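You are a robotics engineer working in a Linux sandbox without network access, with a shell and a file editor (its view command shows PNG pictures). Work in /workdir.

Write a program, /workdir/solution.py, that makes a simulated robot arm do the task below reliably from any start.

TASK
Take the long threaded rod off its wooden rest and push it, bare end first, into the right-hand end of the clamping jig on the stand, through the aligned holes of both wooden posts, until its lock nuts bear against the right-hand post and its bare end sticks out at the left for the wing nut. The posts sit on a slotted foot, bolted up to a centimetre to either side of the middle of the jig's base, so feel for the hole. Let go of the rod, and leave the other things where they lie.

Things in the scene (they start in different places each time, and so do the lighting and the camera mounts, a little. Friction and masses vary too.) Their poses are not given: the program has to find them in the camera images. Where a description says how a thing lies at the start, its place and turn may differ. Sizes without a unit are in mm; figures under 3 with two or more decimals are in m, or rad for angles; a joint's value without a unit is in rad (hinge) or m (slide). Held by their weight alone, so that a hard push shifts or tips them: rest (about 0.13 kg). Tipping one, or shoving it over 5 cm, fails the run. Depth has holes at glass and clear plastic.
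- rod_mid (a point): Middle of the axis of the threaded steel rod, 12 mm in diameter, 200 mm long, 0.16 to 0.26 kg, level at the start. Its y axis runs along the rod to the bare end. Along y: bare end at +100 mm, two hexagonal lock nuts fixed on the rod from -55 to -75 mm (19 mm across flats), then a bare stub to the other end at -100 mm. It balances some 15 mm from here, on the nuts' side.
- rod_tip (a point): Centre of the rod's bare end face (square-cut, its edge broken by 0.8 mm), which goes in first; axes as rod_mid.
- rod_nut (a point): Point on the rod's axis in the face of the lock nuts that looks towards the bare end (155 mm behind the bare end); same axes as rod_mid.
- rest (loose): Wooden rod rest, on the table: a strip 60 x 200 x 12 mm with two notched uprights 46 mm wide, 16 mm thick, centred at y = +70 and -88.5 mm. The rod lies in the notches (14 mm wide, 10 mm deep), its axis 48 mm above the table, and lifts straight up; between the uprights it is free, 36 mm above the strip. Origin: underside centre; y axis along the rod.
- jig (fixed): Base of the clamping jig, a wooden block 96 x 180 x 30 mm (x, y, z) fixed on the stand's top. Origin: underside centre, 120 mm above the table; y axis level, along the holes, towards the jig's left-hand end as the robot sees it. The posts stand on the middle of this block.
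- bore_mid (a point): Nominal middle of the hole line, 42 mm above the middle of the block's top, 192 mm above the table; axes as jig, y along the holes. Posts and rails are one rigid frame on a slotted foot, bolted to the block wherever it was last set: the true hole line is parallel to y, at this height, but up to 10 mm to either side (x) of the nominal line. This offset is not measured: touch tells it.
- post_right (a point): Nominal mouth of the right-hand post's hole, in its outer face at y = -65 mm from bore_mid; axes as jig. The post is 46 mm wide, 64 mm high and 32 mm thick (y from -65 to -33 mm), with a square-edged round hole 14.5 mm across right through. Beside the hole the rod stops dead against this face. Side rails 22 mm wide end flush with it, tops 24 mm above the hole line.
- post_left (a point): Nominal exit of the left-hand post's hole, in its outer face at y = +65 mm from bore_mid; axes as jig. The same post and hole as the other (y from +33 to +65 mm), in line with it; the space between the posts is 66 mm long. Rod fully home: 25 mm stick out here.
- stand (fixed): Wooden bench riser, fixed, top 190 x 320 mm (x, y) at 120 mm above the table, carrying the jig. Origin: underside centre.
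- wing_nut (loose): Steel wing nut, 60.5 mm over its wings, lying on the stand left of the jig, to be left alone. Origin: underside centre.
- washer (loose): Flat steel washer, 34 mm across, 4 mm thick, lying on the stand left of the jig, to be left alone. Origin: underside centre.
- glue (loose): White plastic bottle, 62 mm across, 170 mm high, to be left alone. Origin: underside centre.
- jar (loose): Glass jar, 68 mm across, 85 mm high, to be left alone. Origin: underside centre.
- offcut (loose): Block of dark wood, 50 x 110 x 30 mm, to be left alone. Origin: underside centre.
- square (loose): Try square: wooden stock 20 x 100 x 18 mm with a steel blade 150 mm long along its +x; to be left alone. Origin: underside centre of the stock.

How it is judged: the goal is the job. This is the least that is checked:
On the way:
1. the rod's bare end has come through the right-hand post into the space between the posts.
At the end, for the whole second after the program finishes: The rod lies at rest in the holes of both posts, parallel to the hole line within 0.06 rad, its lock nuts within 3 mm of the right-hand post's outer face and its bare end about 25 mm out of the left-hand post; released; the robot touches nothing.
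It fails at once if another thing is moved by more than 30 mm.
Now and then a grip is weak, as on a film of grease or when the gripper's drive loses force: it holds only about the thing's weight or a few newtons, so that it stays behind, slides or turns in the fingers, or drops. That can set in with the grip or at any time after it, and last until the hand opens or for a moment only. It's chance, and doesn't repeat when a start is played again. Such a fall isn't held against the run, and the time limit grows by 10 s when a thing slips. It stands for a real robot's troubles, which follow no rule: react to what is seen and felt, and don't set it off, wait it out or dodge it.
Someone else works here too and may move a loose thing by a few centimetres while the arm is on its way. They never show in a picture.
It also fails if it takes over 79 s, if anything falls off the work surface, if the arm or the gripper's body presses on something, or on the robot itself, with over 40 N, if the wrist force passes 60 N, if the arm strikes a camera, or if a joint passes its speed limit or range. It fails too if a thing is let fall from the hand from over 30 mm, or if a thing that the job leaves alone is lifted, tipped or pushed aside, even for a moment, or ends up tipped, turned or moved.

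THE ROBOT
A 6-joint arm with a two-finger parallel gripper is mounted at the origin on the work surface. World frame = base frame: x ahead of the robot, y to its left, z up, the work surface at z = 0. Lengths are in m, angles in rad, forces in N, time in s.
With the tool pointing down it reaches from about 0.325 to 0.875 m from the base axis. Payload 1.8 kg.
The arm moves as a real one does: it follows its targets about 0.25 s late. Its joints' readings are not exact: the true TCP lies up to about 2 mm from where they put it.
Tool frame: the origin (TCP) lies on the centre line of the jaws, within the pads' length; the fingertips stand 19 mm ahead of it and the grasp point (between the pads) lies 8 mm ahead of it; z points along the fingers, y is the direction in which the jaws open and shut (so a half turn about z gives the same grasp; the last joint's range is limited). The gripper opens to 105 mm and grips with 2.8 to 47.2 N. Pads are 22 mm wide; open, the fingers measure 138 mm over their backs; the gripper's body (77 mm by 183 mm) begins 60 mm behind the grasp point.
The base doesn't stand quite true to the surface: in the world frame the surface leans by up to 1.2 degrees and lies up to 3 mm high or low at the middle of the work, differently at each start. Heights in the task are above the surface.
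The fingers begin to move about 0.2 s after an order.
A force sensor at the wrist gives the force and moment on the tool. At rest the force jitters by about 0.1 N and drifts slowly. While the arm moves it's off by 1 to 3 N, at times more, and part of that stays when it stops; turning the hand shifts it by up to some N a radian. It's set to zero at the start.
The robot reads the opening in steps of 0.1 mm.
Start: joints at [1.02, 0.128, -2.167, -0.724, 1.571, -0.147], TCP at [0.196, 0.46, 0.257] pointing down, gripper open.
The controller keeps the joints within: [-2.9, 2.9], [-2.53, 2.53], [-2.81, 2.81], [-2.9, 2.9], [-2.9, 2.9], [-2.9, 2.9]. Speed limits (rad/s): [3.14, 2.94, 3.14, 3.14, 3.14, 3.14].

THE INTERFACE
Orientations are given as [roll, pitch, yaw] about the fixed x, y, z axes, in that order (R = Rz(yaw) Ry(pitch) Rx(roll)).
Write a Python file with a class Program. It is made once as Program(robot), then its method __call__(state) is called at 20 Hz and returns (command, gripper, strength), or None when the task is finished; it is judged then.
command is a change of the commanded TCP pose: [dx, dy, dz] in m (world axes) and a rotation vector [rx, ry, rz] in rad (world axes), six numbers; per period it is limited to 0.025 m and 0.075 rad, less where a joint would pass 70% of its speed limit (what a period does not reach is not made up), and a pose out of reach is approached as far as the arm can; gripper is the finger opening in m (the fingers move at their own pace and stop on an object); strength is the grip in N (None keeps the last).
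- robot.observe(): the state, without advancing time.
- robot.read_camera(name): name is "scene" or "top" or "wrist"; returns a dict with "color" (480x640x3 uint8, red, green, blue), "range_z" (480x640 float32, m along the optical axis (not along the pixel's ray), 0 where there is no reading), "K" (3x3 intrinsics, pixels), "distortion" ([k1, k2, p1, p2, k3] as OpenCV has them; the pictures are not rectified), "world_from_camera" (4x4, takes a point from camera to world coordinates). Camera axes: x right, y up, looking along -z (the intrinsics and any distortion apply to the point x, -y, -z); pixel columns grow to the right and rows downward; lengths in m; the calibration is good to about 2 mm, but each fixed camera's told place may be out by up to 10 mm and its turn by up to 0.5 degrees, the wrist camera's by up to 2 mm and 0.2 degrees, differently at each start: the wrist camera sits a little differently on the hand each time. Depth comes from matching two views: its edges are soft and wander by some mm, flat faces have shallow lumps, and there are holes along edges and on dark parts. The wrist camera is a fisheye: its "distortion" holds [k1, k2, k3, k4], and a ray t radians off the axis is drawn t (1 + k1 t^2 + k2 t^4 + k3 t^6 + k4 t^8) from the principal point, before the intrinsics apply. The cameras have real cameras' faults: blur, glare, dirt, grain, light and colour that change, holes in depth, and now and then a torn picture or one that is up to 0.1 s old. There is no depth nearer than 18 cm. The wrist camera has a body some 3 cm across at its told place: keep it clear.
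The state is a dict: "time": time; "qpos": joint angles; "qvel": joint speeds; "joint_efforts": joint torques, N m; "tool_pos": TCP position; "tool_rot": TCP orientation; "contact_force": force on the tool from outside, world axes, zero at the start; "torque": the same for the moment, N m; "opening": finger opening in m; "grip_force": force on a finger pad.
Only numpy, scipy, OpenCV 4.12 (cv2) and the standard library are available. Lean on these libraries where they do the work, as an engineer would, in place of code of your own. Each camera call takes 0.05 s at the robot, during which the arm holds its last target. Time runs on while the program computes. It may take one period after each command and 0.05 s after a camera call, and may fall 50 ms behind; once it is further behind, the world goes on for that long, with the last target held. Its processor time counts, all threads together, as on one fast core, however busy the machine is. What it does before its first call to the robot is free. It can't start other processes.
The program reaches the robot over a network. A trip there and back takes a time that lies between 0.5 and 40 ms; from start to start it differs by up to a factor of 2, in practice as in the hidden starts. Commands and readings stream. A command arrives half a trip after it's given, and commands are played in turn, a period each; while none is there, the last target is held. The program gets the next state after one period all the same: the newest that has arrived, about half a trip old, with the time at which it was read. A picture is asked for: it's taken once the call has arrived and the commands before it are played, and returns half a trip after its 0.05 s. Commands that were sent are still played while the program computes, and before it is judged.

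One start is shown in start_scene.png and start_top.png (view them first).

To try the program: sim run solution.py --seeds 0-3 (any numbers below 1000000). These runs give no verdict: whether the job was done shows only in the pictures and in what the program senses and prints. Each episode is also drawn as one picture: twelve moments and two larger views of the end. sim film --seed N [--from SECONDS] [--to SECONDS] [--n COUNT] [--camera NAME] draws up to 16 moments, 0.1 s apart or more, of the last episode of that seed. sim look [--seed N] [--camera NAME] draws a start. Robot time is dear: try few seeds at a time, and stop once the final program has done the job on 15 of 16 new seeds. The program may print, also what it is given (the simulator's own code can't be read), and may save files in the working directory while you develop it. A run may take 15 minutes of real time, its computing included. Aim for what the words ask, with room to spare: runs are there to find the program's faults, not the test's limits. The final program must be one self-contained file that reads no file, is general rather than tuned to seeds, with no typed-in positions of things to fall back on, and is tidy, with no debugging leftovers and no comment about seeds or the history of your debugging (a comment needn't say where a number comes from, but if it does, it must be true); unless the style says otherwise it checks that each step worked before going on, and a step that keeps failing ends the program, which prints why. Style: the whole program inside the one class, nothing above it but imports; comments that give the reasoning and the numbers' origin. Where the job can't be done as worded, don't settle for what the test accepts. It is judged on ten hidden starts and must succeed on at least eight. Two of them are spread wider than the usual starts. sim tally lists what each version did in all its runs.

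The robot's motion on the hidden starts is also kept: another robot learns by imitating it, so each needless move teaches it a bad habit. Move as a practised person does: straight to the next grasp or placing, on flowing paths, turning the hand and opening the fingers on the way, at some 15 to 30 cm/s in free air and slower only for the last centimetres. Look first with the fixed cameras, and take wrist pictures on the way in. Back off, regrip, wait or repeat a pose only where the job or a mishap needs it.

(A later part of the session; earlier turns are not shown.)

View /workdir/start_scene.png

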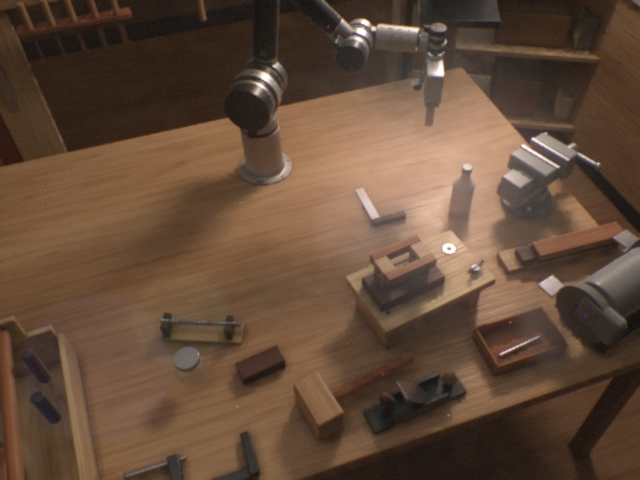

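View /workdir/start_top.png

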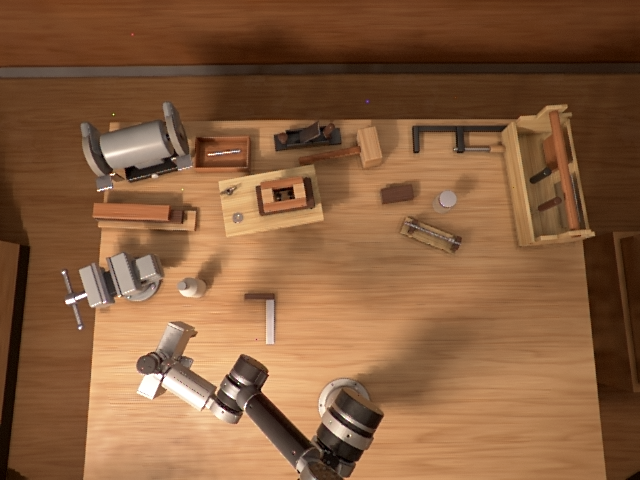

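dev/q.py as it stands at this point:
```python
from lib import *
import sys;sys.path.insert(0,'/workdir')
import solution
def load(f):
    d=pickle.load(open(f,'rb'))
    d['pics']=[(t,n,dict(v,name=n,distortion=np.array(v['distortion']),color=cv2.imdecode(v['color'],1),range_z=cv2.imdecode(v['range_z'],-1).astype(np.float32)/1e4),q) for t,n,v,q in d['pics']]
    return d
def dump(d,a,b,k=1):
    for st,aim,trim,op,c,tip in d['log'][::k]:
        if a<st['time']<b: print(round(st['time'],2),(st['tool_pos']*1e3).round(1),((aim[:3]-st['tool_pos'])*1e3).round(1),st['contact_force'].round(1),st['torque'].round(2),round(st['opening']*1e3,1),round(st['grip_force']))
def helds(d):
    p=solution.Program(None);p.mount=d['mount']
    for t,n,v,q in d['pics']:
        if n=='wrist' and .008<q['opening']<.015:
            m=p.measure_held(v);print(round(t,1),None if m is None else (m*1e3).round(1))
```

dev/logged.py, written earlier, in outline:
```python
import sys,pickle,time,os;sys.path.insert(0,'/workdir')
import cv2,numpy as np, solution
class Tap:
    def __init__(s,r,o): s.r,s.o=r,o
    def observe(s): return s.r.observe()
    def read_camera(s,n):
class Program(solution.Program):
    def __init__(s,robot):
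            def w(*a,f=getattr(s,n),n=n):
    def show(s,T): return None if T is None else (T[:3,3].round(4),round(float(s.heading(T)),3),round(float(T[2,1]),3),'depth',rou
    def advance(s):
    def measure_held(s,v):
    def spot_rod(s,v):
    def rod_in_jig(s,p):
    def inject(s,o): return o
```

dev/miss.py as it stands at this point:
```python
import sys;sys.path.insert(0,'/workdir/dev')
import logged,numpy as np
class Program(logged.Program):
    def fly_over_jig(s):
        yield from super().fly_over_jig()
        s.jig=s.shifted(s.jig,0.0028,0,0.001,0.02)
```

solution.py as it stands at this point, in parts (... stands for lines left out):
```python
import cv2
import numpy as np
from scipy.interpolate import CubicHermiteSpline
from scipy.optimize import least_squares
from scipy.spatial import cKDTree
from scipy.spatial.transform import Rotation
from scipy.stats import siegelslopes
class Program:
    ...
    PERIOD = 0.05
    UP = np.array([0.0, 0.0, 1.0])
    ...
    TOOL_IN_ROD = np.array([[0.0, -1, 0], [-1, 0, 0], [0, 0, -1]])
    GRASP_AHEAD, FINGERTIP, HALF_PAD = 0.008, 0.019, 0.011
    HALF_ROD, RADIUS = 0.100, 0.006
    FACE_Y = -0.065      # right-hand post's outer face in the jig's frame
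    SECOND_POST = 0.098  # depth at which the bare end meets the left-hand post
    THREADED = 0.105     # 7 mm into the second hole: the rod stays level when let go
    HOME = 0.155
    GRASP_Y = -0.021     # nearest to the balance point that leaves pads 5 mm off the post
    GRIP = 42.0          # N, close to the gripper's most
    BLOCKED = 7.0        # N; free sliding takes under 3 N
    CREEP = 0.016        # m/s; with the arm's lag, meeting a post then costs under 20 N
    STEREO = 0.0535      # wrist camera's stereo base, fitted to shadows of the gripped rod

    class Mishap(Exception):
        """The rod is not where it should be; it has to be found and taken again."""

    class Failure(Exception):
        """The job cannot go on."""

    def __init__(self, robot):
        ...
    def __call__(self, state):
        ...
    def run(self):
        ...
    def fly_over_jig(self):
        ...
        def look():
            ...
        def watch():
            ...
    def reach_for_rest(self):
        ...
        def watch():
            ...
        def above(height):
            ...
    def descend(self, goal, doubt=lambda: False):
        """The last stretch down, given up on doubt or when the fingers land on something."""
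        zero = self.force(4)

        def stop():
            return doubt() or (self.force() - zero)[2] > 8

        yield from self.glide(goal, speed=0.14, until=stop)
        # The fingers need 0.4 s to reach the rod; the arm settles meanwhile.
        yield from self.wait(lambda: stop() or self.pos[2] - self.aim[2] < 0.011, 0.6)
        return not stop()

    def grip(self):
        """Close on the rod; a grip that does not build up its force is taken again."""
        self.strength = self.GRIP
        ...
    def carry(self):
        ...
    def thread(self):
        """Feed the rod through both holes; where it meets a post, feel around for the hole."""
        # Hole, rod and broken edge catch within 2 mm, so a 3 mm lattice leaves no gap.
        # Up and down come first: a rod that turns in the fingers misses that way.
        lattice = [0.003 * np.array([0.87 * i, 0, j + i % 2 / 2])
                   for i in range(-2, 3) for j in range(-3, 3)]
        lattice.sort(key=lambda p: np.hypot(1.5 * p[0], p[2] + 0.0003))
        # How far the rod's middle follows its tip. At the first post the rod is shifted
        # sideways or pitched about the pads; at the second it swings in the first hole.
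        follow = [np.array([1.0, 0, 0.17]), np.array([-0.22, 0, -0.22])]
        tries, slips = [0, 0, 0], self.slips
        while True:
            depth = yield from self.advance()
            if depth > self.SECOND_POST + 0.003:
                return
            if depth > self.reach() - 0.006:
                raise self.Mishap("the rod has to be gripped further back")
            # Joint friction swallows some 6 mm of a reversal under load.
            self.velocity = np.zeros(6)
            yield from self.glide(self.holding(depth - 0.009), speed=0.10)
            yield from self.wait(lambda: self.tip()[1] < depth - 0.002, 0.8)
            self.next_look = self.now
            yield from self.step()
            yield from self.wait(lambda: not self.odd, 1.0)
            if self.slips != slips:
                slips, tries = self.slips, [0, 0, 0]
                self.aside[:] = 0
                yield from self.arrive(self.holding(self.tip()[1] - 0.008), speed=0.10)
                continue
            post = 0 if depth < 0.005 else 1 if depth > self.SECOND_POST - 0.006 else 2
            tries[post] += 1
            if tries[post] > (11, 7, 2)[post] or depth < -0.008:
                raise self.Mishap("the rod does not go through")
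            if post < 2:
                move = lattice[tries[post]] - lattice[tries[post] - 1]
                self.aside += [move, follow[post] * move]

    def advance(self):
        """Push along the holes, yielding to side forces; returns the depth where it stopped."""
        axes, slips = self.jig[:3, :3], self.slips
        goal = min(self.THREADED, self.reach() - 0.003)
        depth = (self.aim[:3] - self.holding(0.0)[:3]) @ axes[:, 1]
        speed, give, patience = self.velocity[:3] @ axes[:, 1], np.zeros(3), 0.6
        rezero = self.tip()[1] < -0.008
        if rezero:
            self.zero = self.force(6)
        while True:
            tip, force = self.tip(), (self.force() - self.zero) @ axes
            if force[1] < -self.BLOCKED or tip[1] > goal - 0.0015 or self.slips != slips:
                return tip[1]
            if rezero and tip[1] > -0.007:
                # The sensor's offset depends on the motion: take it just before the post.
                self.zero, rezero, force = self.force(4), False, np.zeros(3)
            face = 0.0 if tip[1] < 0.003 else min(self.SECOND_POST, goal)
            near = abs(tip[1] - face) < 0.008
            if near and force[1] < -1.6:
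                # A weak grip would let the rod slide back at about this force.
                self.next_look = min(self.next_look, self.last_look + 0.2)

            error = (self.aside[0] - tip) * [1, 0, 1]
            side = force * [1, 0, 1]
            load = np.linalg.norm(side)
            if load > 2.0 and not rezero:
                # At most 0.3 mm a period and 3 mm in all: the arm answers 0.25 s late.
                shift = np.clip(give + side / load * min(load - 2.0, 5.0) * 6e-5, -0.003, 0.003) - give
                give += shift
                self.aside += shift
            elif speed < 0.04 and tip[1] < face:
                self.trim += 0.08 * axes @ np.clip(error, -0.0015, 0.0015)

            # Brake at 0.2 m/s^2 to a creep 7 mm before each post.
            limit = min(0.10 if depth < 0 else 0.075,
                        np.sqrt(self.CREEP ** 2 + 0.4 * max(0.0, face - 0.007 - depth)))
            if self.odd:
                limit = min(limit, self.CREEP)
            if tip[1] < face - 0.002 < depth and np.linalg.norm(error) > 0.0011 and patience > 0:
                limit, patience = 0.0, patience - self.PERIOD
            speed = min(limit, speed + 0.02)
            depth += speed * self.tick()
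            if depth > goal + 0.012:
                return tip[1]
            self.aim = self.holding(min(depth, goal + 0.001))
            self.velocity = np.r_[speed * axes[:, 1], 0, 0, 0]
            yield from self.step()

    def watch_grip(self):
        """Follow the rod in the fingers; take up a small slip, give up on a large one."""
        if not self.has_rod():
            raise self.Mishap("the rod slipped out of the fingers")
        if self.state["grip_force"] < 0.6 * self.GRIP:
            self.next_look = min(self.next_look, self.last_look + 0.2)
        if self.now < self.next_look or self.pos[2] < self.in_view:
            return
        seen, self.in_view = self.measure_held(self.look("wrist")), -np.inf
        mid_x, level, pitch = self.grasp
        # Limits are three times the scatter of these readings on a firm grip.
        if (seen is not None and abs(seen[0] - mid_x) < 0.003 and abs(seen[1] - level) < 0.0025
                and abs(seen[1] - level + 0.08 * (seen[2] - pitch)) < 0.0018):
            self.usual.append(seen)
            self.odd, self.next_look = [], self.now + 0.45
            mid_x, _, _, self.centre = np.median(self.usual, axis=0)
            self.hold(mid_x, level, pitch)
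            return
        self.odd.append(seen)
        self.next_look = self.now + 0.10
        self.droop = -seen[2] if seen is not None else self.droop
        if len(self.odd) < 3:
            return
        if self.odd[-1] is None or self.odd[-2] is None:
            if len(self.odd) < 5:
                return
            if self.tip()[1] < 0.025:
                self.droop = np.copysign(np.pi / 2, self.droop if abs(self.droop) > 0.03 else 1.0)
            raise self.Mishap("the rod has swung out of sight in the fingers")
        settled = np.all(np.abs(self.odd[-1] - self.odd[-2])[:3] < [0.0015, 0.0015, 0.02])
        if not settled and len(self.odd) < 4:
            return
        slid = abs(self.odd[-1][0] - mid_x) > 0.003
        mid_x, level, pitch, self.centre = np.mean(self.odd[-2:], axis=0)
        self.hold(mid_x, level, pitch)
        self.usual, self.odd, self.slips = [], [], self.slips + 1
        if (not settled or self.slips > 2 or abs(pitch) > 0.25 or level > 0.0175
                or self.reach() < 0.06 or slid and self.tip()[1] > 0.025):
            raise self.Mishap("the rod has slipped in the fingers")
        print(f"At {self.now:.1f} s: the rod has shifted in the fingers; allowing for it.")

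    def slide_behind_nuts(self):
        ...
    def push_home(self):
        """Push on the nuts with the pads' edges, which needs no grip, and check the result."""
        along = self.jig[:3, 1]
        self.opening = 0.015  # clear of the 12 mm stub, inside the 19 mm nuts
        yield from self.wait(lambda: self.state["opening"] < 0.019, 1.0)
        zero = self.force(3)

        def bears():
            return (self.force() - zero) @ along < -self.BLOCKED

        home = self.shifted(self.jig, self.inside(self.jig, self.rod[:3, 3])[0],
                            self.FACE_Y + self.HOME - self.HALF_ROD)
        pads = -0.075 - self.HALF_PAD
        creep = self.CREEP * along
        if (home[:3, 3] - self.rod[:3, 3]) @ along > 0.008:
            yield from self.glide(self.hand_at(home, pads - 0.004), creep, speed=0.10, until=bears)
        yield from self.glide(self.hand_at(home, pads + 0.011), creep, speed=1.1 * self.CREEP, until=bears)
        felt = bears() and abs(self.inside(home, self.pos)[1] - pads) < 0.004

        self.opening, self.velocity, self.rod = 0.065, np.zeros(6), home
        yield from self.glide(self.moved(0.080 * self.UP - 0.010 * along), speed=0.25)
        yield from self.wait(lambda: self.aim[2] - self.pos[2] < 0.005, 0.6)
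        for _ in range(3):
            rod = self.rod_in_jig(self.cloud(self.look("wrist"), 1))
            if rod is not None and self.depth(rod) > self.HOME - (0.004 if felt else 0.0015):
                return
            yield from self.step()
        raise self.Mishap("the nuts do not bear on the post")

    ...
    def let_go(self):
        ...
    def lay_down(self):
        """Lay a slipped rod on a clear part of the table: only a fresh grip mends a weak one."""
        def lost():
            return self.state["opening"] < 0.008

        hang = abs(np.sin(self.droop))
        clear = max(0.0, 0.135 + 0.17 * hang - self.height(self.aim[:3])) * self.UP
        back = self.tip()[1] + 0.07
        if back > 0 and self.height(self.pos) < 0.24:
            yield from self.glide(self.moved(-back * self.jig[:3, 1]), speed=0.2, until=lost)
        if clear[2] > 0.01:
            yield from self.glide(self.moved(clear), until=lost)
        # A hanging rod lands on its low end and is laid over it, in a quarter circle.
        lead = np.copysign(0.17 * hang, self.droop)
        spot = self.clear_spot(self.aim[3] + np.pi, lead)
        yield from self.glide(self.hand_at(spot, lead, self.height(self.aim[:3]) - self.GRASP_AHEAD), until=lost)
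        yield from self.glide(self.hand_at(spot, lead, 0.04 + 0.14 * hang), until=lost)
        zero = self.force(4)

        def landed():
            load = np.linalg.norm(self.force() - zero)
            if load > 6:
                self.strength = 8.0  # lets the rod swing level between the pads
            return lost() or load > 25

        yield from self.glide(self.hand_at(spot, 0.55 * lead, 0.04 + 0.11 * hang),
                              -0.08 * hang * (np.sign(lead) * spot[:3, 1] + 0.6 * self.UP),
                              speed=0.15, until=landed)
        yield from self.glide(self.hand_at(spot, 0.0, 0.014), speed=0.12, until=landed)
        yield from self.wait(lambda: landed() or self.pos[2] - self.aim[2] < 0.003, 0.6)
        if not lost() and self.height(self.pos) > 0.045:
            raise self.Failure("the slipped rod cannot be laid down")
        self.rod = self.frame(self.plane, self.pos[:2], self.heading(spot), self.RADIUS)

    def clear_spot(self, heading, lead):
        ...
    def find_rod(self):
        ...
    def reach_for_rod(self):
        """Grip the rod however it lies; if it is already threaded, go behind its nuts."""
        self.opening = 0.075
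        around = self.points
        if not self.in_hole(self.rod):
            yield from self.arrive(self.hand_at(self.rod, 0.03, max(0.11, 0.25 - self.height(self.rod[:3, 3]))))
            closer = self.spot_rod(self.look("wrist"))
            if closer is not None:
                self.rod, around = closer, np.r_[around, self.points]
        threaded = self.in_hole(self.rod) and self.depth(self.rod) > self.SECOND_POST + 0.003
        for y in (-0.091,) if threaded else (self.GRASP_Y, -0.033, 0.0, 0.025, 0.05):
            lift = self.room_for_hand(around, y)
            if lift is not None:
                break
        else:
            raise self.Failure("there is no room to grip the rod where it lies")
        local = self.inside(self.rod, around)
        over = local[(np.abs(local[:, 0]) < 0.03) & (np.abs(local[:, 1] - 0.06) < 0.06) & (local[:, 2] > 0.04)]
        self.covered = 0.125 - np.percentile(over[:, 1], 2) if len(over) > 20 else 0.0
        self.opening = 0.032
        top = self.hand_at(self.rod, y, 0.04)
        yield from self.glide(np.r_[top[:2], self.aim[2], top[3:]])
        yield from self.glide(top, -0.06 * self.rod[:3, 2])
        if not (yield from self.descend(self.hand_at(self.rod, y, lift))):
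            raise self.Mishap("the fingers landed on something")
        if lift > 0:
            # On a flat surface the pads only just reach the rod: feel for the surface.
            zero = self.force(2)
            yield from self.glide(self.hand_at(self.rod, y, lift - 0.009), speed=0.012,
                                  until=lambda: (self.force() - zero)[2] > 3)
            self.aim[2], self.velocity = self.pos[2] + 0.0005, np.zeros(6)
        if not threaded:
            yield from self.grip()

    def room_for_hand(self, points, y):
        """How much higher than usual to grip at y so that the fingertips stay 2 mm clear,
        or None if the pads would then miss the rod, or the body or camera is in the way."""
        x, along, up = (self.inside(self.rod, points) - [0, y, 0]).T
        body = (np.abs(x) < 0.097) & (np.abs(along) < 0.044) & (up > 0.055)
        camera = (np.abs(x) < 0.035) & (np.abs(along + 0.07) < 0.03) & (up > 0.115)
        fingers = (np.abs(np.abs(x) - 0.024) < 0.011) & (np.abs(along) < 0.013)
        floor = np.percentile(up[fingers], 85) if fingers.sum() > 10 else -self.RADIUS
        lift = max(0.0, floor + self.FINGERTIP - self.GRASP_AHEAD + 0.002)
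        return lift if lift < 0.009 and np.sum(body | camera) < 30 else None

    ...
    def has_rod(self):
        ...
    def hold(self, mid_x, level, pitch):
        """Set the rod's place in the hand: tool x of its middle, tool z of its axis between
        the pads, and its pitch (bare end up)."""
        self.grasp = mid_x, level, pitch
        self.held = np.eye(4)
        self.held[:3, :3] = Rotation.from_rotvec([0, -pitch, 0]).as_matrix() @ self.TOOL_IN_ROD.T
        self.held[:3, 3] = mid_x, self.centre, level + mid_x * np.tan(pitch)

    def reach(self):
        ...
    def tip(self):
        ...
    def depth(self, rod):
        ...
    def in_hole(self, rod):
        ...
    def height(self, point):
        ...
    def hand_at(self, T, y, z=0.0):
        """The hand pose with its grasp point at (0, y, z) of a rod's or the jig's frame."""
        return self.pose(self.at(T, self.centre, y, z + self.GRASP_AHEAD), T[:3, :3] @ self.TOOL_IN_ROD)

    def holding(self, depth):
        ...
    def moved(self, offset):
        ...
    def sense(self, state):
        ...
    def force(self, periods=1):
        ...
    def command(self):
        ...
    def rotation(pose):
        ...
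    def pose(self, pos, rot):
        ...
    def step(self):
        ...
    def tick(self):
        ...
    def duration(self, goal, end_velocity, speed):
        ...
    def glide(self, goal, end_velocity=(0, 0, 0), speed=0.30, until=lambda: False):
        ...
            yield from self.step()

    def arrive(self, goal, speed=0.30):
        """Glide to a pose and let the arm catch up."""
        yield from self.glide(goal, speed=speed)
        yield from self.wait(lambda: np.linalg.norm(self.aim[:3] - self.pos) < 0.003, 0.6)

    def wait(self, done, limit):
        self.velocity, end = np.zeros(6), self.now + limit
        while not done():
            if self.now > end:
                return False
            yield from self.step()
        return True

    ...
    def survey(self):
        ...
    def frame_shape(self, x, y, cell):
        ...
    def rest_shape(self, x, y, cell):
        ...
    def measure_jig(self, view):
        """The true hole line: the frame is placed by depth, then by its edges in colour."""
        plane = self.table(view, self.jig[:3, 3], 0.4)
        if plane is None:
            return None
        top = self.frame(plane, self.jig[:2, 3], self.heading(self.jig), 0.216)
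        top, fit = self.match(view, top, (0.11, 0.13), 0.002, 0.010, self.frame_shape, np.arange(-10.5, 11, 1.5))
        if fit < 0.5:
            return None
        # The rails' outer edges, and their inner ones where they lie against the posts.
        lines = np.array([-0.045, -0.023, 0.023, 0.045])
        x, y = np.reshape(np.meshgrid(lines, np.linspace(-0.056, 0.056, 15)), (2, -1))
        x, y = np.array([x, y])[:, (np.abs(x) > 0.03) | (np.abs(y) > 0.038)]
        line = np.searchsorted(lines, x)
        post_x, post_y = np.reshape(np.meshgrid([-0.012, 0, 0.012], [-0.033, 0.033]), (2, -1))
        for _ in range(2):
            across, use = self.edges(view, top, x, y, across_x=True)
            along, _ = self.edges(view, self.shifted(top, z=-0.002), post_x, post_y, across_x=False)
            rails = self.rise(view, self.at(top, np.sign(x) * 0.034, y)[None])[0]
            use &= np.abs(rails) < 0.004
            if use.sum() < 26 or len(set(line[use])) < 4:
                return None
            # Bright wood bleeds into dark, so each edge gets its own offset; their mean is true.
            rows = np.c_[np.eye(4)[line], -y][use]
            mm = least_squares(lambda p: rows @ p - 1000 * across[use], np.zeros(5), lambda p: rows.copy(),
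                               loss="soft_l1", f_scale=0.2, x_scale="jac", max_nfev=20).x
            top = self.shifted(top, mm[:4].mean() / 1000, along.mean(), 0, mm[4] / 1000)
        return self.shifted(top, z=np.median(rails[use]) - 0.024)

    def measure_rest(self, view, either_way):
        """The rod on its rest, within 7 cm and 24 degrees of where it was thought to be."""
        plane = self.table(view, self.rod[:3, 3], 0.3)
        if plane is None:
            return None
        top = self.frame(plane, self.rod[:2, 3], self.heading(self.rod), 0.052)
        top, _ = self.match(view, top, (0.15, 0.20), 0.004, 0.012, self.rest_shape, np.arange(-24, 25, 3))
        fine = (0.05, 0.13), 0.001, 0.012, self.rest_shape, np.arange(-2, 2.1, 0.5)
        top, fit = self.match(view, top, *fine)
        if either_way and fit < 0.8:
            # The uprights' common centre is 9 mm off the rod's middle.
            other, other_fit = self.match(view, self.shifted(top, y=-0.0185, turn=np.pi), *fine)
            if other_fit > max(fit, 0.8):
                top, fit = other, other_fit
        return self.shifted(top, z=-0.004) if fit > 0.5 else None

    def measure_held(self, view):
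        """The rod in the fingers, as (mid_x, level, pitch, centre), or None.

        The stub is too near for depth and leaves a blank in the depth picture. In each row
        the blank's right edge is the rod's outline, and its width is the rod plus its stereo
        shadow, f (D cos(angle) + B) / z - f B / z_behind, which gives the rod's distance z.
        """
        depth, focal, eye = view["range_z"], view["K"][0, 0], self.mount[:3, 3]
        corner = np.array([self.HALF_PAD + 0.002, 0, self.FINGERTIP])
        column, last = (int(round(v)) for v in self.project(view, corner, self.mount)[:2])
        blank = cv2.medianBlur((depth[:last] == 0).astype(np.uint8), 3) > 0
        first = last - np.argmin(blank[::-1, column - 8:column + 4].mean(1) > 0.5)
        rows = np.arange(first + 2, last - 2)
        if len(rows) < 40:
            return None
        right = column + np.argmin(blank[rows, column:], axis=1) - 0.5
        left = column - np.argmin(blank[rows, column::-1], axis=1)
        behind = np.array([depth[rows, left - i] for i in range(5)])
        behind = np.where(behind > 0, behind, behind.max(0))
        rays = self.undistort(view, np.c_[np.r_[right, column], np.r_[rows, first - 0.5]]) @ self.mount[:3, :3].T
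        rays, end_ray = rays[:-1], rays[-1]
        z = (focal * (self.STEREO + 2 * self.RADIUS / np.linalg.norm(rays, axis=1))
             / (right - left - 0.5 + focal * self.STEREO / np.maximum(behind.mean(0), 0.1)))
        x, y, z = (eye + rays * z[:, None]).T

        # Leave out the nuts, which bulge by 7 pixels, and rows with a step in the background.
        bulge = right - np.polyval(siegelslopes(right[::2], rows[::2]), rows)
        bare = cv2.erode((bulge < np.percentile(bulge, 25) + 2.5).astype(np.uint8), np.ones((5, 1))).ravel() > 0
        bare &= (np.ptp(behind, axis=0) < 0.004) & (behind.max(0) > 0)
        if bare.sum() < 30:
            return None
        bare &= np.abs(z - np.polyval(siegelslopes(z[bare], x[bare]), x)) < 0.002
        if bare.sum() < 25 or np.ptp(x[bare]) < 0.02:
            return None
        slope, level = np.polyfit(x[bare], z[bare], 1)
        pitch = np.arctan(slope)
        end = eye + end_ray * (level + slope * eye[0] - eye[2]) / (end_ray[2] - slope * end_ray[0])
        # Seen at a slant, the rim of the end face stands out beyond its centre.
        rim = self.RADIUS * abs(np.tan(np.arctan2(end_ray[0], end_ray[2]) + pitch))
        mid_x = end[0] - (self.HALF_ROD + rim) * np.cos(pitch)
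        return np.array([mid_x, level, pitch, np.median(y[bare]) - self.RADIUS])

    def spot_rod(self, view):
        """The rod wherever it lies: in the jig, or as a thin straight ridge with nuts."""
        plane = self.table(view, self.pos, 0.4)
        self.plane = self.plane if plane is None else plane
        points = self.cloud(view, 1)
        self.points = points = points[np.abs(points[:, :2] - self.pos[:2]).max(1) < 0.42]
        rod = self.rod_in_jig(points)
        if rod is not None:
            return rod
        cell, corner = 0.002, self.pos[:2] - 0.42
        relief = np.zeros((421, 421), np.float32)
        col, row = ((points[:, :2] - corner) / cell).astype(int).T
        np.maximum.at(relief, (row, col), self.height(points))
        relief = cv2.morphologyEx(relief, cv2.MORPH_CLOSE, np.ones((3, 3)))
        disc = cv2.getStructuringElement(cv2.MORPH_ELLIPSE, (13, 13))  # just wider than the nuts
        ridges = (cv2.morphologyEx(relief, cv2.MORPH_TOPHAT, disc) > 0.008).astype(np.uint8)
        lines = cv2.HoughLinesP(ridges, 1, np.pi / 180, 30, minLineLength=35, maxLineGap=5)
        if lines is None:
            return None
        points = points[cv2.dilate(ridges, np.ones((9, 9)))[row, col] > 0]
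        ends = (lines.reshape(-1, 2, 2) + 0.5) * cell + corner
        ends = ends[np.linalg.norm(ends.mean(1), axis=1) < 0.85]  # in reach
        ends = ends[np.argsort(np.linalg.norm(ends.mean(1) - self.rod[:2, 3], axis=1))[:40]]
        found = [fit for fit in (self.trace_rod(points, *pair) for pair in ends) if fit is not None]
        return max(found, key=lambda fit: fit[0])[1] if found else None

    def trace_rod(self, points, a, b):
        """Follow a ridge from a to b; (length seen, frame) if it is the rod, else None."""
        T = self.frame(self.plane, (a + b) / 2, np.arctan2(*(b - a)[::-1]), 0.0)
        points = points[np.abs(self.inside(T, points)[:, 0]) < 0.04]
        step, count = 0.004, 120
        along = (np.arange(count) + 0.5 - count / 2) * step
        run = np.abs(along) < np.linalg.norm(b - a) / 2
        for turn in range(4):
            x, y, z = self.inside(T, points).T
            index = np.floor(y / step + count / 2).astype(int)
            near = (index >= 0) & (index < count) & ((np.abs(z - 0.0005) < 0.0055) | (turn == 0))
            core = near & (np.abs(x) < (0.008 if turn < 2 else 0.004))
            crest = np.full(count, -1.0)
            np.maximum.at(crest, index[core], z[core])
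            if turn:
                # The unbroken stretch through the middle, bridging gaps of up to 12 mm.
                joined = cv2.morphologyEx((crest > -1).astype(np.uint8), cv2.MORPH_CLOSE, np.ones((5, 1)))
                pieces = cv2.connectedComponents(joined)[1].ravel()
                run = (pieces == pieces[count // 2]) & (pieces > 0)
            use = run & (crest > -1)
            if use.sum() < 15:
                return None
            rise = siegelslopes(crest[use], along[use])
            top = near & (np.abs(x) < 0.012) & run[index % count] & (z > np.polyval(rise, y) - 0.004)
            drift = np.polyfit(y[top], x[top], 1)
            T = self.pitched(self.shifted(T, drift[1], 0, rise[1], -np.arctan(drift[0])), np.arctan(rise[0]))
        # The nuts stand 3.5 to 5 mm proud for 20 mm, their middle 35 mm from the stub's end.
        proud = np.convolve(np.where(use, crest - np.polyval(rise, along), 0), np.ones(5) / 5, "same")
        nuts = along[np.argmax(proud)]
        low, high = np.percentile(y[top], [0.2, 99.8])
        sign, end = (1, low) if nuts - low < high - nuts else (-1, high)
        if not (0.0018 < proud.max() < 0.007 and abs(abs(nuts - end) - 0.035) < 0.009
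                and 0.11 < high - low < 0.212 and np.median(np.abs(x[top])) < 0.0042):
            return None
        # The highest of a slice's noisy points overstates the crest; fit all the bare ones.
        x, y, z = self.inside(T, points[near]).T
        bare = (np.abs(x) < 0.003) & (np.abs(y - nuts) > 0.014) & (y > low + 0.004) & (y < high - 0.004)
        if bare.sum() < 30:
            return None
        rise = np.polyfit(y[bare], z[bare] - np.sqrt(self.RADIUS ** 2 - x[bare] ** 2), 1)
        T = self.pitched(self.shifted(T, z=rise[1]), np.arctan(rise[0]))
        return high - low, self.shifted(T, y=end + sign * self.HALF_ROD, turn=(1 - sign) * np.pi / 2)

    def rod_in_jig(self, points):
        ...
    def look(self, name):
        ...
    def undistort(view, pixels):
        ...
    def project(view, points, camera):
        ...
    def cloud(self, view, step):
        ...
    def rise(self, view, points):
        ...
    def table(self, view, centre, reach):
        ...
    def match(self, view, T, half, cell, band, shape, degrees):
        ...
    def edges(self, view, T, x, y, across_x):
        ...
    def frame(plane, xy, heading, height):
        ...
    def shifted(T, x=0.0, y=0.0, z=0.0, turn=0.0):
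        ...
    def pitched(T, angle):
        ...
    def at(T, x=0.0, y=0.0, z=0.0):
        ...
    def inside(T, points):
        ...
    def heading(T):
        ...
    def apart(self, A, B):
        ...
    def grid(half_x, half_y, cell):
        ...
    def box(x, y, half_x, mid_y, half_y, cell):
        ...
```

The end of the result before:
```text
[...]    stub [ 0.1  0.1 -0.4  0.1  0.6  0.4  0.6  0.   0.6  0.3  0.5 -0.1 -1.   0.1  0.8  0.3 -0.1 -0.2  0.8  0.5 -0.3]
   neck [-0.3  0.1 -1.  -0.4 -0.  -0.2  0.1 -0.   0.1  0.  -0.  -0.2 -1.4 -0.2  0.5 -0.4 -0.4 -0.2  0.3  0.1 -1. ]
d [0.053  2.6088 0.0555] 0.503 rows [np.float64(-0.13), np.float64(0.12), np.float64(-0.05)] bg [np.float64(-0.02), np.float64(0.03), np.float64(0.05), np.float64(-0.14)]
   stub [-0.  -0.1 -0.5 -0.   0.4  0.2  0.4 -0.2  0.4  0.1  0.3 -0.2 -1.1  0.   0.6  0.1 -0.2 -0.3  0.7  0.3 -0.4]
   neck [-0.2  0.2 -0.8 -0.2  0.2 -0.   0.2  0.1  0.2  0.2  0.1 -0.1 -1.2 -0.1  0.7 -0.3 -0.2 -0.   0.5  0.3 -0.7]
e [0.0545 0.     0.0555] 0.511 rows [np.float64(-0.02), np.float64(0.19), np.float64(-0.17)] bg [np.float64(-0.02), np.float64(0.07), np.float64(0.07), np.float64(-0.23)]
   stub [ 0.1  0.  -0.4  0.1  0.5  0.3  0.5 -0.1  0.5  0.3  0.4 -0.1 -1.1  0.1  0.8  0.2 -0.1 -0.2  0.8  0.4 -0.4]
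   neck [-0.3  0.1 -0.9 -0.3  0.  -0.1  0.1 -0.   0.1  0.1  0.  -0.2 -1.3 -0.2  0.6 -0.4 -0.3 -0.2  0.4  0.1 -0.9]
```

```bash
cd /workdir; python3 - <<'E'
s=open('solution.py').read()
def rep(a,b):
    global s
    assert s.count(a)==1,(s.count(a),a)
    s=s.replace(a,b)
def between(a,b,new):
    global s
    i=s.index(a);j=s.index(b,i);s=s[:i]+new+s[j:]
rep('''    STEREO = 0.0535      # wrist camera's stereo base, fitted to shadows of the gripped rod
''','''    # Feeling for the hole's walls puts the rod this much further along tool y and z than
    # the pictures do, on average.
    FELT_Y, FELT_Z = 0.0009, 0.0008
''')
rep("self.held[:3, 3] = mid_x, self.centre, level + mid_x * np.tan(pitch)","self.held[:3, 3] = mid_x, self.centre + self.FELT_Y, level + mid_x * np.tan(pitch) + self.FELT_Z")
rep("return self.shifted(top, z=np.median(rails[use]) - 0.024)","return self.shifted(top, z=-0.024)")
rep("self.at(T, self.centre, y,","self.at(T, self.centre + self.FELT_Y, y,")
between("        # Hole, rod and broken edge","        # How far the rod's middle",'''        # Where each hole may be, about the first place tried. A rod that turns in the
        # fingers misses up or down, so the spread is wider that way.
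        x, z = self.grid(0.010, 0.010, 0.0005)
        prior = (1 + (x / 0.0025) ** 2 + (z / 0.0035) ** 2) ** -2
''')
rep("        tries, slips = [0, 0, 0], self.slips\n","        misses, slips = [[], [], []], self.slips\n")
rep("            depth = yield from self.advance()\n","            tip = yield from self.advance()\n            depth = tip[1]\n")
rep("slips, tries = self.slips, [0, 0, 0]","misses, slips = [[], [], []], self.slips")
between("            tries[post] += 1","    def advance",'''            misses[post].append(tip * [1, 0, 1])
            if len(misses[post]) > (10, 7, 2)[post] or depth < -0.008:
                raise self.Mishap("the rod does not go through")
            if post < 2:
                # Clearance and broken edge catch within 2 mm, so a miss rules that much out.
                first, odds = misses[post][0], prior
                for miss_x, _, miss_z in misses[post] - first:
                    odds = odds * np.clip((np.hypot(x - miss_x, z - miss_z) - 0.0014) / 0.0008, 0.02, 1)
                best = np.argmax(cv2.GaussianBlur(odds, (0, 0), 2))
                move = first + [x.flat[best], 0, z.flat[best]] - self.aside[0]
                self.aside += [move, follow[post] * move]
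                yield from self.arrive(self.holding(depth - 0.007), speed=0.05)

''')
rep("returns the depth where it stopped","returns where the tip stopped")
rep('''or self.slips != slips:
                return tip[1]''','''or self.slips != slips:
                return tip''')
rep('''goal + 0.012:
                return tip[1]''','''goal + 0.012:
                return tip''')
rep('''elif speed < 0.04 and tip[1] < face:
                self.trim += 0.08''','''elif speed < 0.04 and tip[1] < face and self.now > settled:
                self.trim += 0.08''')
rep('''        rezero = self.tip()[1] < -0.008
''','''        rezero, settled = self.tip()[1] < -0.012, self.now + 0.3
''')
between("        # Limits are three times","        self.odd.append(seen)",'''        # Readings carry a steady error of their own, so compare with earlier ones if there
        # are any. Checked: slide, height at the pads and height of the stub.
        before, slack = (np.median(self.usual, axis=0)[:3], 1.0) if self.usual else (self.grasp, 1.6)
        if seen is not None:
            slide, sink, turn = seen[:3] - before
            if np.all(np.abs([slide, sink, sink + 0.07 * turn]) < slack * np.array([0.003, 0.002, 0.0015])):
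                self.usual.append(seen)
                self.odd, self.next_look = [], self.now + 0.45
                mid_x, _, _, self.centre = np.median(self.usual, axis=0)
                self.hold(mid_x, *self.grasp[1:])
                self.steady = self.usual[-1]
                return
'''.replace("                self.steady = self.usual[-1]\n",""))
rep('''        mid_x, level, pitch = self.grasp
        # Readings''','''        # Readings''')
between("        slid = abs(self.odd[-1][0]","        if (not settled or self.slips",'''        seen = np.mean(self.odd[-2:], axis=0)
        mid_x, level, pitch = self.grasp + seen[:3] - before
        self.centre = seen[3]
        self.hold(mid_x, level, pitch)
        self.usual, self.odd, self.slips = self.odd[-2:], [], self.slips + 1
        # A rod that slides back while it is in the hole shows a grip that is still weak.
        slid = abs(slide) > 0.003
''')
rep("self.grasp = mid_x, level, pitch","self.grasp = np.array([mid_x, level, pitch])")
rep('''shadow, f (D cos(angle) + B) / z - f B / z_behind, which gives the rod's distance z.
''','''shadow, which grows with 1 / z - 1 / z_behind and so gives the rod's distance z.
        The three constants of that law are fitted to pictures of the rod in known grips.
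''')
between("        z = (focal * (self.STEREO","        x, y, z = (eye + rays",'''        z = (focal * (0.053 + 2 * self.RADIUS / np.linalg.norm(rays, axis=1))
             / (right - left - 3.1 + focal * 0.0555 / np.maximum(behind.mean(0), 0.1)))
''')
between("        x, y, z = (eye + rays","        pitch = np.arctan(slope)",'''        x, _, z = (eye + rays * z[:, None]).T

        # Leave out the nuts, which bulge by 7 pixels, and rows with a step in the background.
        bulge = right - np.polyval(siegelslopes(right[::2], rows[::2]), rows)
        bare = cv2.erode((bulge < np.percentile(bulge, 25) + 2.5).astype(np.uint8), np.ones((5, 1))).ravel() > 0
        good = bare & (np.ptp(behind, axis=0) < 0.004) & (behind.max(0) > 0)
        if good.sum() >= 30:
            good &= np.abs(z - np.polyval(siegelslopes(z[good], x[good]), x)) < 0.002
        gauged = good.sum() >= 30 and np.ptp(np.percentile(x[good], [15, 85])) > 0.015
        if gauged:
            slope, level = np.polyfit(x[good], z[good], 1)
        elif bare.sum() >= 30:
            # Clutter spoils the shadow; the outline still tells whether the rod is in place.
            _, level, slope = np.median(self.usual, axis=0)[:3] if self.usual else self.grasp
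        else:
            return None
''')
between("        end = eye + end_ray","    def spot_rod",'''        rays = np.r_[rays[bare], [end_ray]]
        outline = eye + rays * ((level + slope * eye[0] - eye[2]) / (rays[:, 2] - slope * rays[:, 0]))[:, None]
        # Seen at a slant, the rim of the end face stands out beyond its centre.
        rim = self.RADIUS * abs(np.tan(np.arctan2(end_ray[0], end_ray[2]) + pitch))
        mid_x = outline[-1, 0] - (self.HALF_ROD + rim) * np.cos(pitch)
        if not gauged and abs(mid_x - self.grasp[0]) > 0.003:
            return None
        return np.array([mid_x, level, pitch, np.median(outline[:-1, 1]) - self.RADIUS])

''')
rep('''        return self.shifted(top, z=-0.004) if fit > 0.5 else None
''','''        if fit < 0.5:
            return None
        self.plane = plane
        return self.shifted(top, z=-0.004)
''')
rep('''        top = self.frame(plane, self.jig[:2, 3], self.heading(self.jig), 0.216)
''','''        self.plane = plane
        top = self.frame(plane, self.jig[:2, 3], self.heading(self.jig), 0.216)
''')
rep("T = self.pitched(self.shifted(T, z=rise[1]), np.arctan(rise[0]))","# Soft depth edges make so thin a thing read 0.7 mm low.\n        T = self.pitched(self.shifted(T, z=rise[1] + 0.0007), np.arctan(rise[0]))")
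between("        if not (yield from self.descend(self.hand_at(self.rod, y, lift)))","        if not threaded:\n            yield from self.grip",'''        if not (yield from self.descend(self.hand_at(self.rod, y, lift))):
            raise self.Mishap("the fingers landed on something")
        if lift > 0:
            # On a flat surface the pads only just reach the rod, and heights are known to
            # 2 mm: feel for the surface, slowly, as the arm is stiff against it.
            zero = self.force(2)
            yield from self.glide(self.hand_at(self.rod, y, lift - 0.009), -0.005 * self.UP, speed=0.0055,
                                  until=lambda: (self.force() - zero)[2] > 2.5)
            self.halt()
''')
rep("fingertips stay 2 mm clear","fingertips stay 4 mm clear")
rep("self.GRASP_AHEAD + 0.002)\n        return lift if lift < 0.009","self.GRASP_AHEAD + 0.004)\n        return lift if lift < 0.011")
rep('''self.aim[2] < 0.011, 0.6)
        return not stop()
''','''self.aim[2] < 0.011, 0.6)
        if stop():
            self.halt()
            return False
        return True
''')
rep('''    def wait(self, done''','''    def halt(self):
        """Stop coming down: take back the stretch by which the arm is behind its aim."""
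        self.aim, self.velocity = self.moved(max(0.0, self.pos[2] + 0.0005 - self.aim[2]) * self.UP), np.zeros(6)

    def wait(self, done''')
rep('''self.hand_at(spot, 0.0, 0.014), speed=0.12, until=landed)
        yield from self.wait(lambda: landed() or self.pos[2] - self.aim[2] < 0.003, 0.6)
''','''self.hand_at(spot, 0.0, 0.018), speed=0.09, until=landed)
        yield from self.wait(lambda: landed() or self.pos[2] - self.aim[2] < 0.003, 0.6)
        self.halt()
''')
rep("load > 25","load > 20")
rep('''self.state["opening"] < 0.019, 1.0)''','''self.state["opening"] < 0.026, 1.0)''')
open('solution.py','w').write(s)
s=open('dev/logged.py').read()
open('dev/logged.py','w').write(s)
E
cd dev; python3 - <<'E'
from q import *
for f in ['../data/q22001522.pkl','../data/q21977948.pkl']+glob.glob('../data/q21988*.pkl'):
    d=load(f);p=solution.Program(None);p.mount=d['mount'];p.usual=[];p.grasp=np.array([-.021,.01,0]);print(f)
    for t,n,v,q in d['pics']:
        if n=='wrist' and .008<q['opening']<.015:
            m=p.measure_held(v);print(round(t,1),None if m is None else (m*1e3).round(1),end='; ')
    print()
E
cd ..
cat > dev/hang.py <<'E'
import sys;sys.path.insert(0,'/workdir/dev')
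import logged,numpy as np
class Program(logged.Program):
    GRASP_Y=-.040
    def inject(s,o):
        if s.t0 is None and s.held is not None and s.height(s.pos)>.13: s.t0=s.now;print('\n INJECT',s.now);s.GRASP_Y=-.021
        if s.t0 is not None and s.grips==1 and s.opening==0: return o[0],0,2.8
        return o
E
cat > dev/weakmiss.py <<'E'
import sys;sys.path.insert(0,'/workdir/dev')
import logged,numpy as np
class Program(logged.Program):
    def inject(s,o):
        if s.t0 is None and s.held is not None and s.tip()[1]>-.1 : s.t0=s.now;print('\n INJECT',s.now);s.aside[:,0]+=.005
        if s.t0 is not None and s.grips==1 and s.opening==0: return o[0],0,2.8
        return o
E
cat > dev/shove.py <<'E'
import sys;sys.path.insert(0,'/workdir/dev')
import logged,numpy as np
class Program(logged.Program):
    def measure_rest(s,v,either_way):
        T=super().measure_rest(v,either_way);print('\n rest',s.now,round(s.height(s.pos),3),None if T is None else T[:3,3],end='')
        return s.shifted(T,.03,.02,0,.1) if T is not None and s.height(s.pos)>.175 and s.grips==0 and s.now<6.2 else T
    def fly_over_jig(s):
        yield from super().fly_over_jig()
        s.jig=s.shifted(s.jig,0.0005,0,-0.001,0.035)
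E
sim run dev/logged.py --seeds 12 & sim run dev/hang.py --seeds 8 & wait; sim run dev/weakmiss.py --seeds 9; sim run dev/shove.py --seeds 1
```

```text
../data/q22001522.pkl
7.9 [-20.6   7.1   9.9   0. ]; 8.4 [-20.5   7.9  -7.8   0.1]; 8.8 [-20.6   6.9  13.   -0. ]; 9.3 [-20.5  10.    0.    0.4]; 9.4 [-20.5  10.    0.    0.3]; 9.6 [-20.5  10.    0.    0.4]; 9.7 [-20.5  10.    0.    0.5]; 9.8 [-20.5  10.    0.    0.4]; 
../data/q21977948.pkl
7.6 [-22.1   9.5   6.6   1.1]; 8.0 [-22.1   9.6   2.8   1.1]; 8.5 [-22.1   9.8   1.4   1.1]; 9.0 [-22.1  10.1  -1.1   1.1]; 9.4 [-22.1   9.9   0.5   1.1]; 9.9 [-22.1   9.6   6.    1.1]; 10.4 [-22.1   9.8   1.7   1.2]; 10.8 [-22.1   9.9   8.5   1.1]; 11.0 [-22.1   9.8   5.5   1.2]; 11.2 [-10.   17.   95.5   1. ]; 11.3 [-3.6 16.2 93.5  0.9]; 11.5 [ 1.1 15.2 93.5  1.4]; 11.6 [ 2.9 15.2 90.2  1.4]; 16.2 [-19.5   8.    4.9   1. ]; 16.6 [-19.5   8.8  47.8   1. ]; 16.8 [-19.5   7.9  52.1   1. ]; 16.9 [-19.5   8.6  30.3   1.2]; 17.4 [-19.5   8.3   1.4   1. ]; 17.8 [-19.5   8.2  -2.7   1. ]; 18.3 [-19.5   8.2   4.1   1. ]; 
../data/q21988975.pkl
8.2 [-21.5  10.    3.1  -0.3]; 8.7 [-21.5   9.8   5.8  -0.3]; 9.2 [-21.4  10.8  -9.6  -0.3]; 9.6 [-21.4  10.7  -7.9  -0.4]; 10.1 [-21.5  10.2   1.   -0.3]; 10.6 [-21.5  10.3   2.5  -0.3]; 11.0 [-21.5  10.5  -4.4  -0.3]; 
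seed 12: ran (18.0 s, 0.2 s of it while the program computed)
  peaks (forces smoothed over 0.04 s; joint_speed as a share of its limit): {'wrist_N': 17.6, 'joint_speed': 0.34}
  printed:
    [4.2 reach_for_rest] [6.7 grip] [7.2 carry] [8.6 thread] 
     12.6 adv [  0.  103.7   0.1] [-0.3  0.2  0.2] [[0.0, 0.0, 0.0], [0.0, 0.0, 0.0]]
    [12.6 slide_behind_nuts] [13.7 push_home]  in jig depth 0.1541
    Done: the rod is home.
    /workdir/data/q22018173.pkl
seed 12 drawn, picture: /workdir/pics/film_43_12.png
1 run
seed 8: ran (45.52 s, 0.22 s of it while the program computed)
  peaks (forces smoothed over 0.04 s; joint_speed as a share of its limit): {'wrist_N': 26.5, 'joint_speed': 0.33}
  printed:
    [3.7 reach_for_rest] [6.3 grip] [6.8 carry] 
     INJECT 7.6417
    
     8.0 held None [-41.7   9.8   1.7] 0.01188 3.9
     8.1 held None [-41.7   9.8   1.7] 0.01188 3.8
     8.2 held None [-41.7   9.8   1.7] 0.01188 3.7
     8.3 held None [-41.7   9.8   1.7] 0.01188 3.7
     8.4 held None [-41.7   9.8   1.7] 0.01188 3.7At 8.4 s: the rod has swung out of sight in the fingers.
    [8.4 let_go] [8.4 lay_down] [15.3 find_rod] 
     16.4 spot [ 0.578  -0.3412  0.0074] 1.674 -0.023 depth -0.2528
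    [16.4 reach_for_rod] 
     17.3 spot [ 0.5777 -0.3406  0.0075] 1.676 -0.026 depth -0.2522
    [21.3 grip] [21.7 carry] [23.5 thread] 
     26.8 adv [ 0.2 83.   0.2] [-0.3  0.2 -0. ] [[0.0, 0.0, 0.0], [0.0, 0.0, 0.0]]
    At 26.8 s: the rod has to be gripped further back.
    [26.8 let_go] [27.7 find_rod]  in jig depth 0.0852
    
     28.7 spot [0.6112 0.0018 0.1872] 1.673 0.108 depth 0.0852
    [28.7 reach_for_rod] [30.9 grip] [31.3 carry] 
     31.9 held [-20.6   8.2  47.1  -1.3] [-20.5   9.1   0.5] 0.01104 42.1
     32.0 held [-20.6   8.1  50.   -1.3] [-20.5   9.1   0.5] 0.01116 42.1At 32.0 s: the rod has shifted in the fingers; allowing for it.
    [32.2 thread] 
     33.6 held [-20.5   8.2  -4.8  -0.1] [-20.6   9.1  54.1] 0.01104 42.0
     33.6 adv [-0.8 98.3  1.7] [  9.1 -10.2  -8. ] [[0.3, 0.0, 2.2], [0.3, 0.0, 2.2]]
    
     33.7 held [-20.6   8.    5.4  -0.2] [-20.6   9.1  54.1] 0.01104 42.0At 33.7 s: the rod has shifted in the fingers; allowing for it.
    
     36.9 held [-20.1   7.8  36.   -1.4] [-20.6   9.1   6.8] 0.01116 42.1
     37.0 held [-20.6   8.4  22.5  -1.5] [-20.6   9.1   6.8] 0.01116 42.2At 37.0 s: the rod has slipped in the fingers.
    [37.0 let_go] [37.9 find_rod]  in jig depth 0.1059
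    
     39.1 spot [0.6092 0.0219 0.1888] 1.671 0.003 depth 0.1059
    [39.1 reach_for_rod] [41.4 push_home]  in jig depth 0.1545
    Done: the rod is home.
    /workdir/data/q22024540.pkl
seed 8 drawn, picture: /workdir/pics/film_42_8.png
1 run
seed 9: ran (35.04 s, 0.25 s of it while the program computed)
  peaks (forces smoothed over 0.04 s; joint_speed as a share of its limit): {'wrist_N': 19.79, 'joint_speed': 0.31}
  printed:
    [3.7 reach_for_rest] [6.3 grip] [6.8 carry] [8.3 thread] 
     INJECT 8.3167
    
     10.1 held [-17.1  14.1  -8.8   1.5] [-23.5  10.8   3.9] 0.01188 2.8
     10.2 held [-15.4  14.2   0.6   1.6] [-23.5  10.8   3.9] 0.01188 2.8
     10.4 held [-13.7  14.8   9.8   1.3] [-23.5  10.8   3.9] 0.01188 2.8At 10.4 s: the rod has slipped in the fingers.
    [10.4 let_go] [10.4 lay_down] [16.1 find_rod] 
     17.3 spot [ 0.3188 -0.4842  0.0149] 1.798 -0.034 depth -0.2657
    [17.3 reach_for_rod] 
     18.3 spot [ 0.3186 -0.4843  0.0148] 1.791 -0.032 depth -0.2659
    [22.6 grip] [23.0 carry] [25.6 thread] 
     29.7 adv [ -0.  105.1   0.1] [-2.1 -0.3  0.1] [[-0.0, 0.0, -0.0], [-0.0, 0.0, -0.0]]
    [29.7 slide_behind_nuts] [30.8 push_home]  in jig depth 0.154
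    Done: the rod is home.
    /workdir/data/q22034128.pkl
seed 9 drawn, picture: /workdir/pics/film_44_9.png
1 run
seed 1: stopped at 89.00 s: out of time (89.0 s)
  peaks (forces smoothed over 0.04 s; joint_speed as a share of its limit): {'wrist_N': 21.96, 'joint_speed': 0.34}
  printed:
    [3.7 reach_for_rest] 
     rest 4.7583 0.264 [ 0.5769 -0.3673  0.0471]
     rest 4.9333 0.245 [ 0.5769 -0.3683  0.0471]
     rest 5.2583 0.214 [ 0.577  -0.3694  0.0472]
     rest 5.5917 0.176 [ 0.5767 -0.3695  0.0471]
     rest 5.925 0.14 [ 0.5774 -0.3696  0.047 ]
     rest 6.35 0.134 [ 0.5803 -0.3701  0.0469]
     rest 6.525 0.156 [ 0.5788 -0.3705  0.047 ]
     rest 6.8583 0.156 [ 0.5788 -0.3705  0.0471]
     rest 7.1917 0.158 [ 0.5767 -0.3706  0.0472]
     rest 7.3667 0.157 [ 0.5767 -0.3706  0.0472]
     rest 7.6917 0.157 [ 0.5766 -0.3706  0.0472]
     rest 8.025 0.157 [ 0.5776 -0.3704  0.0472][8.9 grip] [9.3 carry] [11.0 thread] 
     12.4 adv [ 0.6 -1.5  1. ] [ -0.9 -12.5  -0.5] [[0.0, 0.0, 0.0], [0.0, 0.0, 0.0]]
    
     14.1 adv [ 0.5 -1.9 -3.5] [ 0.1 -7.2  0.3] [[0.6, 0.0, -1.5], [0.6, 0.0, -0.3]]
    
     16.1 adv [ 1.8 -1.9  5.7] [ -0.2 -11.2  -0.4] [[0.6, 0.0, 3.5], [0.6, 0.0, 0.6]]
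    
     18.0 adv [-0.4 -1.3  4.2] [-0.9 -7.8 -1.6] [[0.1, 0.0, 3.5], [0.1, 0.0, 0.6]]
    
     19.8 adv [ 1.4 -1.9 -2.2] [-0.3 -9.7  0.4] [[1.6, 0.0, -1.0], [1.6, 0.0, -0.2]]
    
     23.9 adv [-1.8 97.2  0.7] [ -1.7 -11.5  -1.5] [[-2.8, 0.0, -0.5], [-2.8, 0.0, -0.1]]
    
     25.9 adv [-1.8 97.  -2.3] [  0.9 -11.4   0.8] [[-1.8, 0.0, -1.9], [-3.1, 0.0, 0.2]]
    
     27.9 adv [-0.7 96.9  3.3] [ -1.3 -11.5   0.6] [[-1.8, 0.0, 3.2], [-3.1, 0.0, -0.9]]
    
     30.2 adv [-3.1 96.9  2.7] [-0.4 -7.8 -0.2] [[-3.6, 0.0, 2.0], [-2.5, 0.0, -0.8]]
    
     30.8 held [-20.5   9.1  34.7  -1.3] [-20.5   9.5   1. ] 0.01104 41.9
     30.9 held [-20.5   9.6  20.9  -1.3] [-20.5   9.5   1. ] 0.01104 41.9
     31.2 held [-20.5   9.4  30.6  -1.3] [-20.5   9.5   1. ] 0.01104 42.0
     31.3 held [-20.5   9.4  31.5  -1.3] [-20.5   9.5   1. ] 0.01104 42.0At 31.3 s: the rod has shifted in the fingers; allowing for it.
    
     32.5 held [-20.4   9.9  75.6  -2.7] [-20.5   9.1  34.1] 0.01116 42.1
     32.6 held [-20.4   9.9  64.7  -2.7] [-20.5   9.1  34.1] 0.01116 42.0At 32.6 s: the rod has shifted in the fingers; allowing for it.
    
     32.6 adv [-0.4 93.7  2.3] [-10.5  -4.4  12.6] [[-2.4, 0.0, 2.2], [-2.4, 0.0, 2.2]]
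    
     35.3 held [-20.5   9.4  33.   -1.8] [-20.5   9.6  70.7] 0.01104 41.9
     35.4 held [-20.5   9.6  33.2  -1.8] [-20.5   9.6  70.7] 0.01104 41.9At 35.4 s: the rod has slipped in the fingers.
    [35.4 let_go] [36.3 find_rod]  in jig depth 0.0966
    
     37.4 spot [0.5254 0.0099 0.1899] 1.721 0.103 depth 0.0966
    [37.4 reach_for_rod] [39.5 grip] [39.9 carry] [40.5 thread] 
     41.0 adv [-0.4 97.4 -1.9] [  3.7 -12.9  -0.2] [[-0.1, 0.0, -0.0], [-0.1, 0.0, -0.0]]
    
     43.2 adv [-0.5 97.2 -6. ] [ -0.3 -12.8  -2. ] [[-0.5, 0.0, -5.8], [-0.1, 0.0, -0.4]]
    
     45.5 held [-20.5   8.9  11.7  -2.5] [-20.6   8.6   0.7] 0.01116 41.5
     46.1 adv [-1.2 97.3  2.7] [ 4.1 -9.9 -3.8] [[0.2, 0.0, 3.1], [0.5, 0.0, 0.7]]
    
     46.9 held [-20.5   7.   -6.6  -2.6] [-20.6   8.6   0.7] 0.01116 41.5
     47.1 held [-20.5   8.  -16.6  -2.8] [-20.6   8.6   0.7] 0.01116 41.5At 47.1 s: the rod has shifted in the fingers; allowing for it.
    
     48.8 held [-20.6   7.2  26.1  -2.7] [-20.5   8.6 -27.7] 0.01116 41.5
     48.9 held [-20.6   7.8  16.3  -2.7] [-20.5   8.6 -27.7] 0.01116 41.5At 48.9 s: the rod has shifted in the fingers; allowing for it.
    
     48.9 adv [ 0.4 92.2  1.9] [-2.4 -1.4  2.6] [[-1.8, 0.0, -1.5], [-1.8, 0.0, -1.5]]
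    
     52.0 held [-20.6   7.4   1.9  -1.8] [-20.6   8.4   3.9] 0.01104 41.6
     52.0 adv [-1.6 97.4  1.1] [  6.3 -12.1  -4. ] [[-1.1, 0.0, 0.0], [-1.1, 0.0, 0.0]]
    
     52.6 held [-20.6   7.1  -1.7  -1.3] [-20.6   8.4   3.9] 0.01104 41.8
     52.8 held [-20.5   7.2  -8.2  -1.2] [-20.6   8.4   3.9] 0.01104 41.9At 52.8 s: the rod has slipped in the fingers.
    [52.8 let_go] [53.7 find_rod]  in jig depth 0.0951
    
     54.9 spot [0.5257 0.0084 0.1897] 1.721 0.103 depth 0.0951
    [54.9 reach_for_rod] [57.0 grip] [57.4 carry] [58.1 thread] 
     59.0 adv [-1.5 97.3 -0.7] [  5.4 -12.7  -1.7] [[1.3, 0.0, 0.0], [1.3, 0.0, 0.0]]
    
     60.9 adv [-2.6 88.8 -3.7] [-10.   -7.4  -3.6] [[-2.8, 0.0, -3.9], [0.7, 0.0, 0.0]]
    
     62.2 adv [-1.8 86.1 -4.4] [-11.2  -7.4   0. ] [[-1.6, 0.0, -3.9], [1.8, 0.0, 0.0]]
    
     63.5 adv [-1.2 83.1 -4.8] [-12.4  -7.7   0.7] [[-2.1, 0.0, -3.8], [1.4, 0.0, 0.1]]
    
     64.0 held [-20.6   8.2  38.6  -3.5] [-20.6   9.    0.7] 0.01128 41.5
     64.1 held [-20.6   8.4  23.7  -2.5] [-20.6   9.    0.7] 0.01116 41.4At 64.3 s: the rod does not go through.
    [64.3 let_go] [65.2 find_rod]  in jig depth 0.0757
    
     66.4 spot [ 0.5288 -0.0107  0.1877] 1.729 0.106 depth 0.0757
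    [66.4 reach_for_rod] [68.5 grip] [68.9 carry] [69.7 thread] 
     70.8 adv [-1.  97.3 -0.3] [-3.  -7.3 -2.5] [[-1.0, 0.0, -0.1], [-1.0, 0.0, -0.1]]
    
     73.3 adv [-3.  97.1 -4. ] [ 4.4 -7.5  0.5] [[-3.0, 0.0, -3.9], [-2.9, 0.0, -0.6]]
    
     76.6 held [-17.9   8.9  32.5  -1.4] [-20.    9.3   0.7] 0.01104 42.0
     76.6 adv [ 0.5 99.2  1.9] [ -2.3 -14.9   1.2] [[0.6, 0.0, 2.2], [-1.7, 0.0, -1.9]]
    
     76.7 held [-17.9   8.3  45.7  -1.3] [-20.    9.3   0.7] 0.01104 42.0At 76.7 s: the rod has shifted in the fingers; allowing for it.
    
     79.6 adv [-1.2 97.1 -0.5] [-5.7 -7.1 -0.3] [[-3.0, 0.0, 2.6], [-3.0, 0.0, 2.6]]
    
     81.0 held [-17.9   9.2  -7.2  -1.2] [-17.9   9.6  30.5] 0.01104 42.0
     81.1 held [-17.9   9.1  -5.5  -1.1] [-17.9   9.6  30.5] 0.01104 42.0At 81.1 s: the rod has shifted in the fingers; allowing for it.
    
     81.1 adv [-1.8 88.3 -9.6] [  0.8  -3.4 -11.9] [[-1.2, 0.0, -3.3], [-3.4, 0.0, 3.5]]
    
     82.5 held [-17.7   9.  -71.5  -3. ] [-17.9  10.  -16.9] 0.01116 42.3
     82.6 held [-17.7   8.6 -67.8  -3.1] [-17.9  10.  -16.9] 0.01116 42.3At 82.6 s: the rod has slipped in the fingers.
    [82.6 let_go] [83.5 find_rod]  in jig depth 0.0745
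    
     84.7 spot [ 0.5289 -0.012   0.1875] 1.725 0.107 depth 0.0745
    [84.7 reach_for_rod] [86.8 grip] [87.2 carry] [87.9 thread] 
seed 1 drawn, picture: /workdir/pics/film_45_1.png
1 run
```

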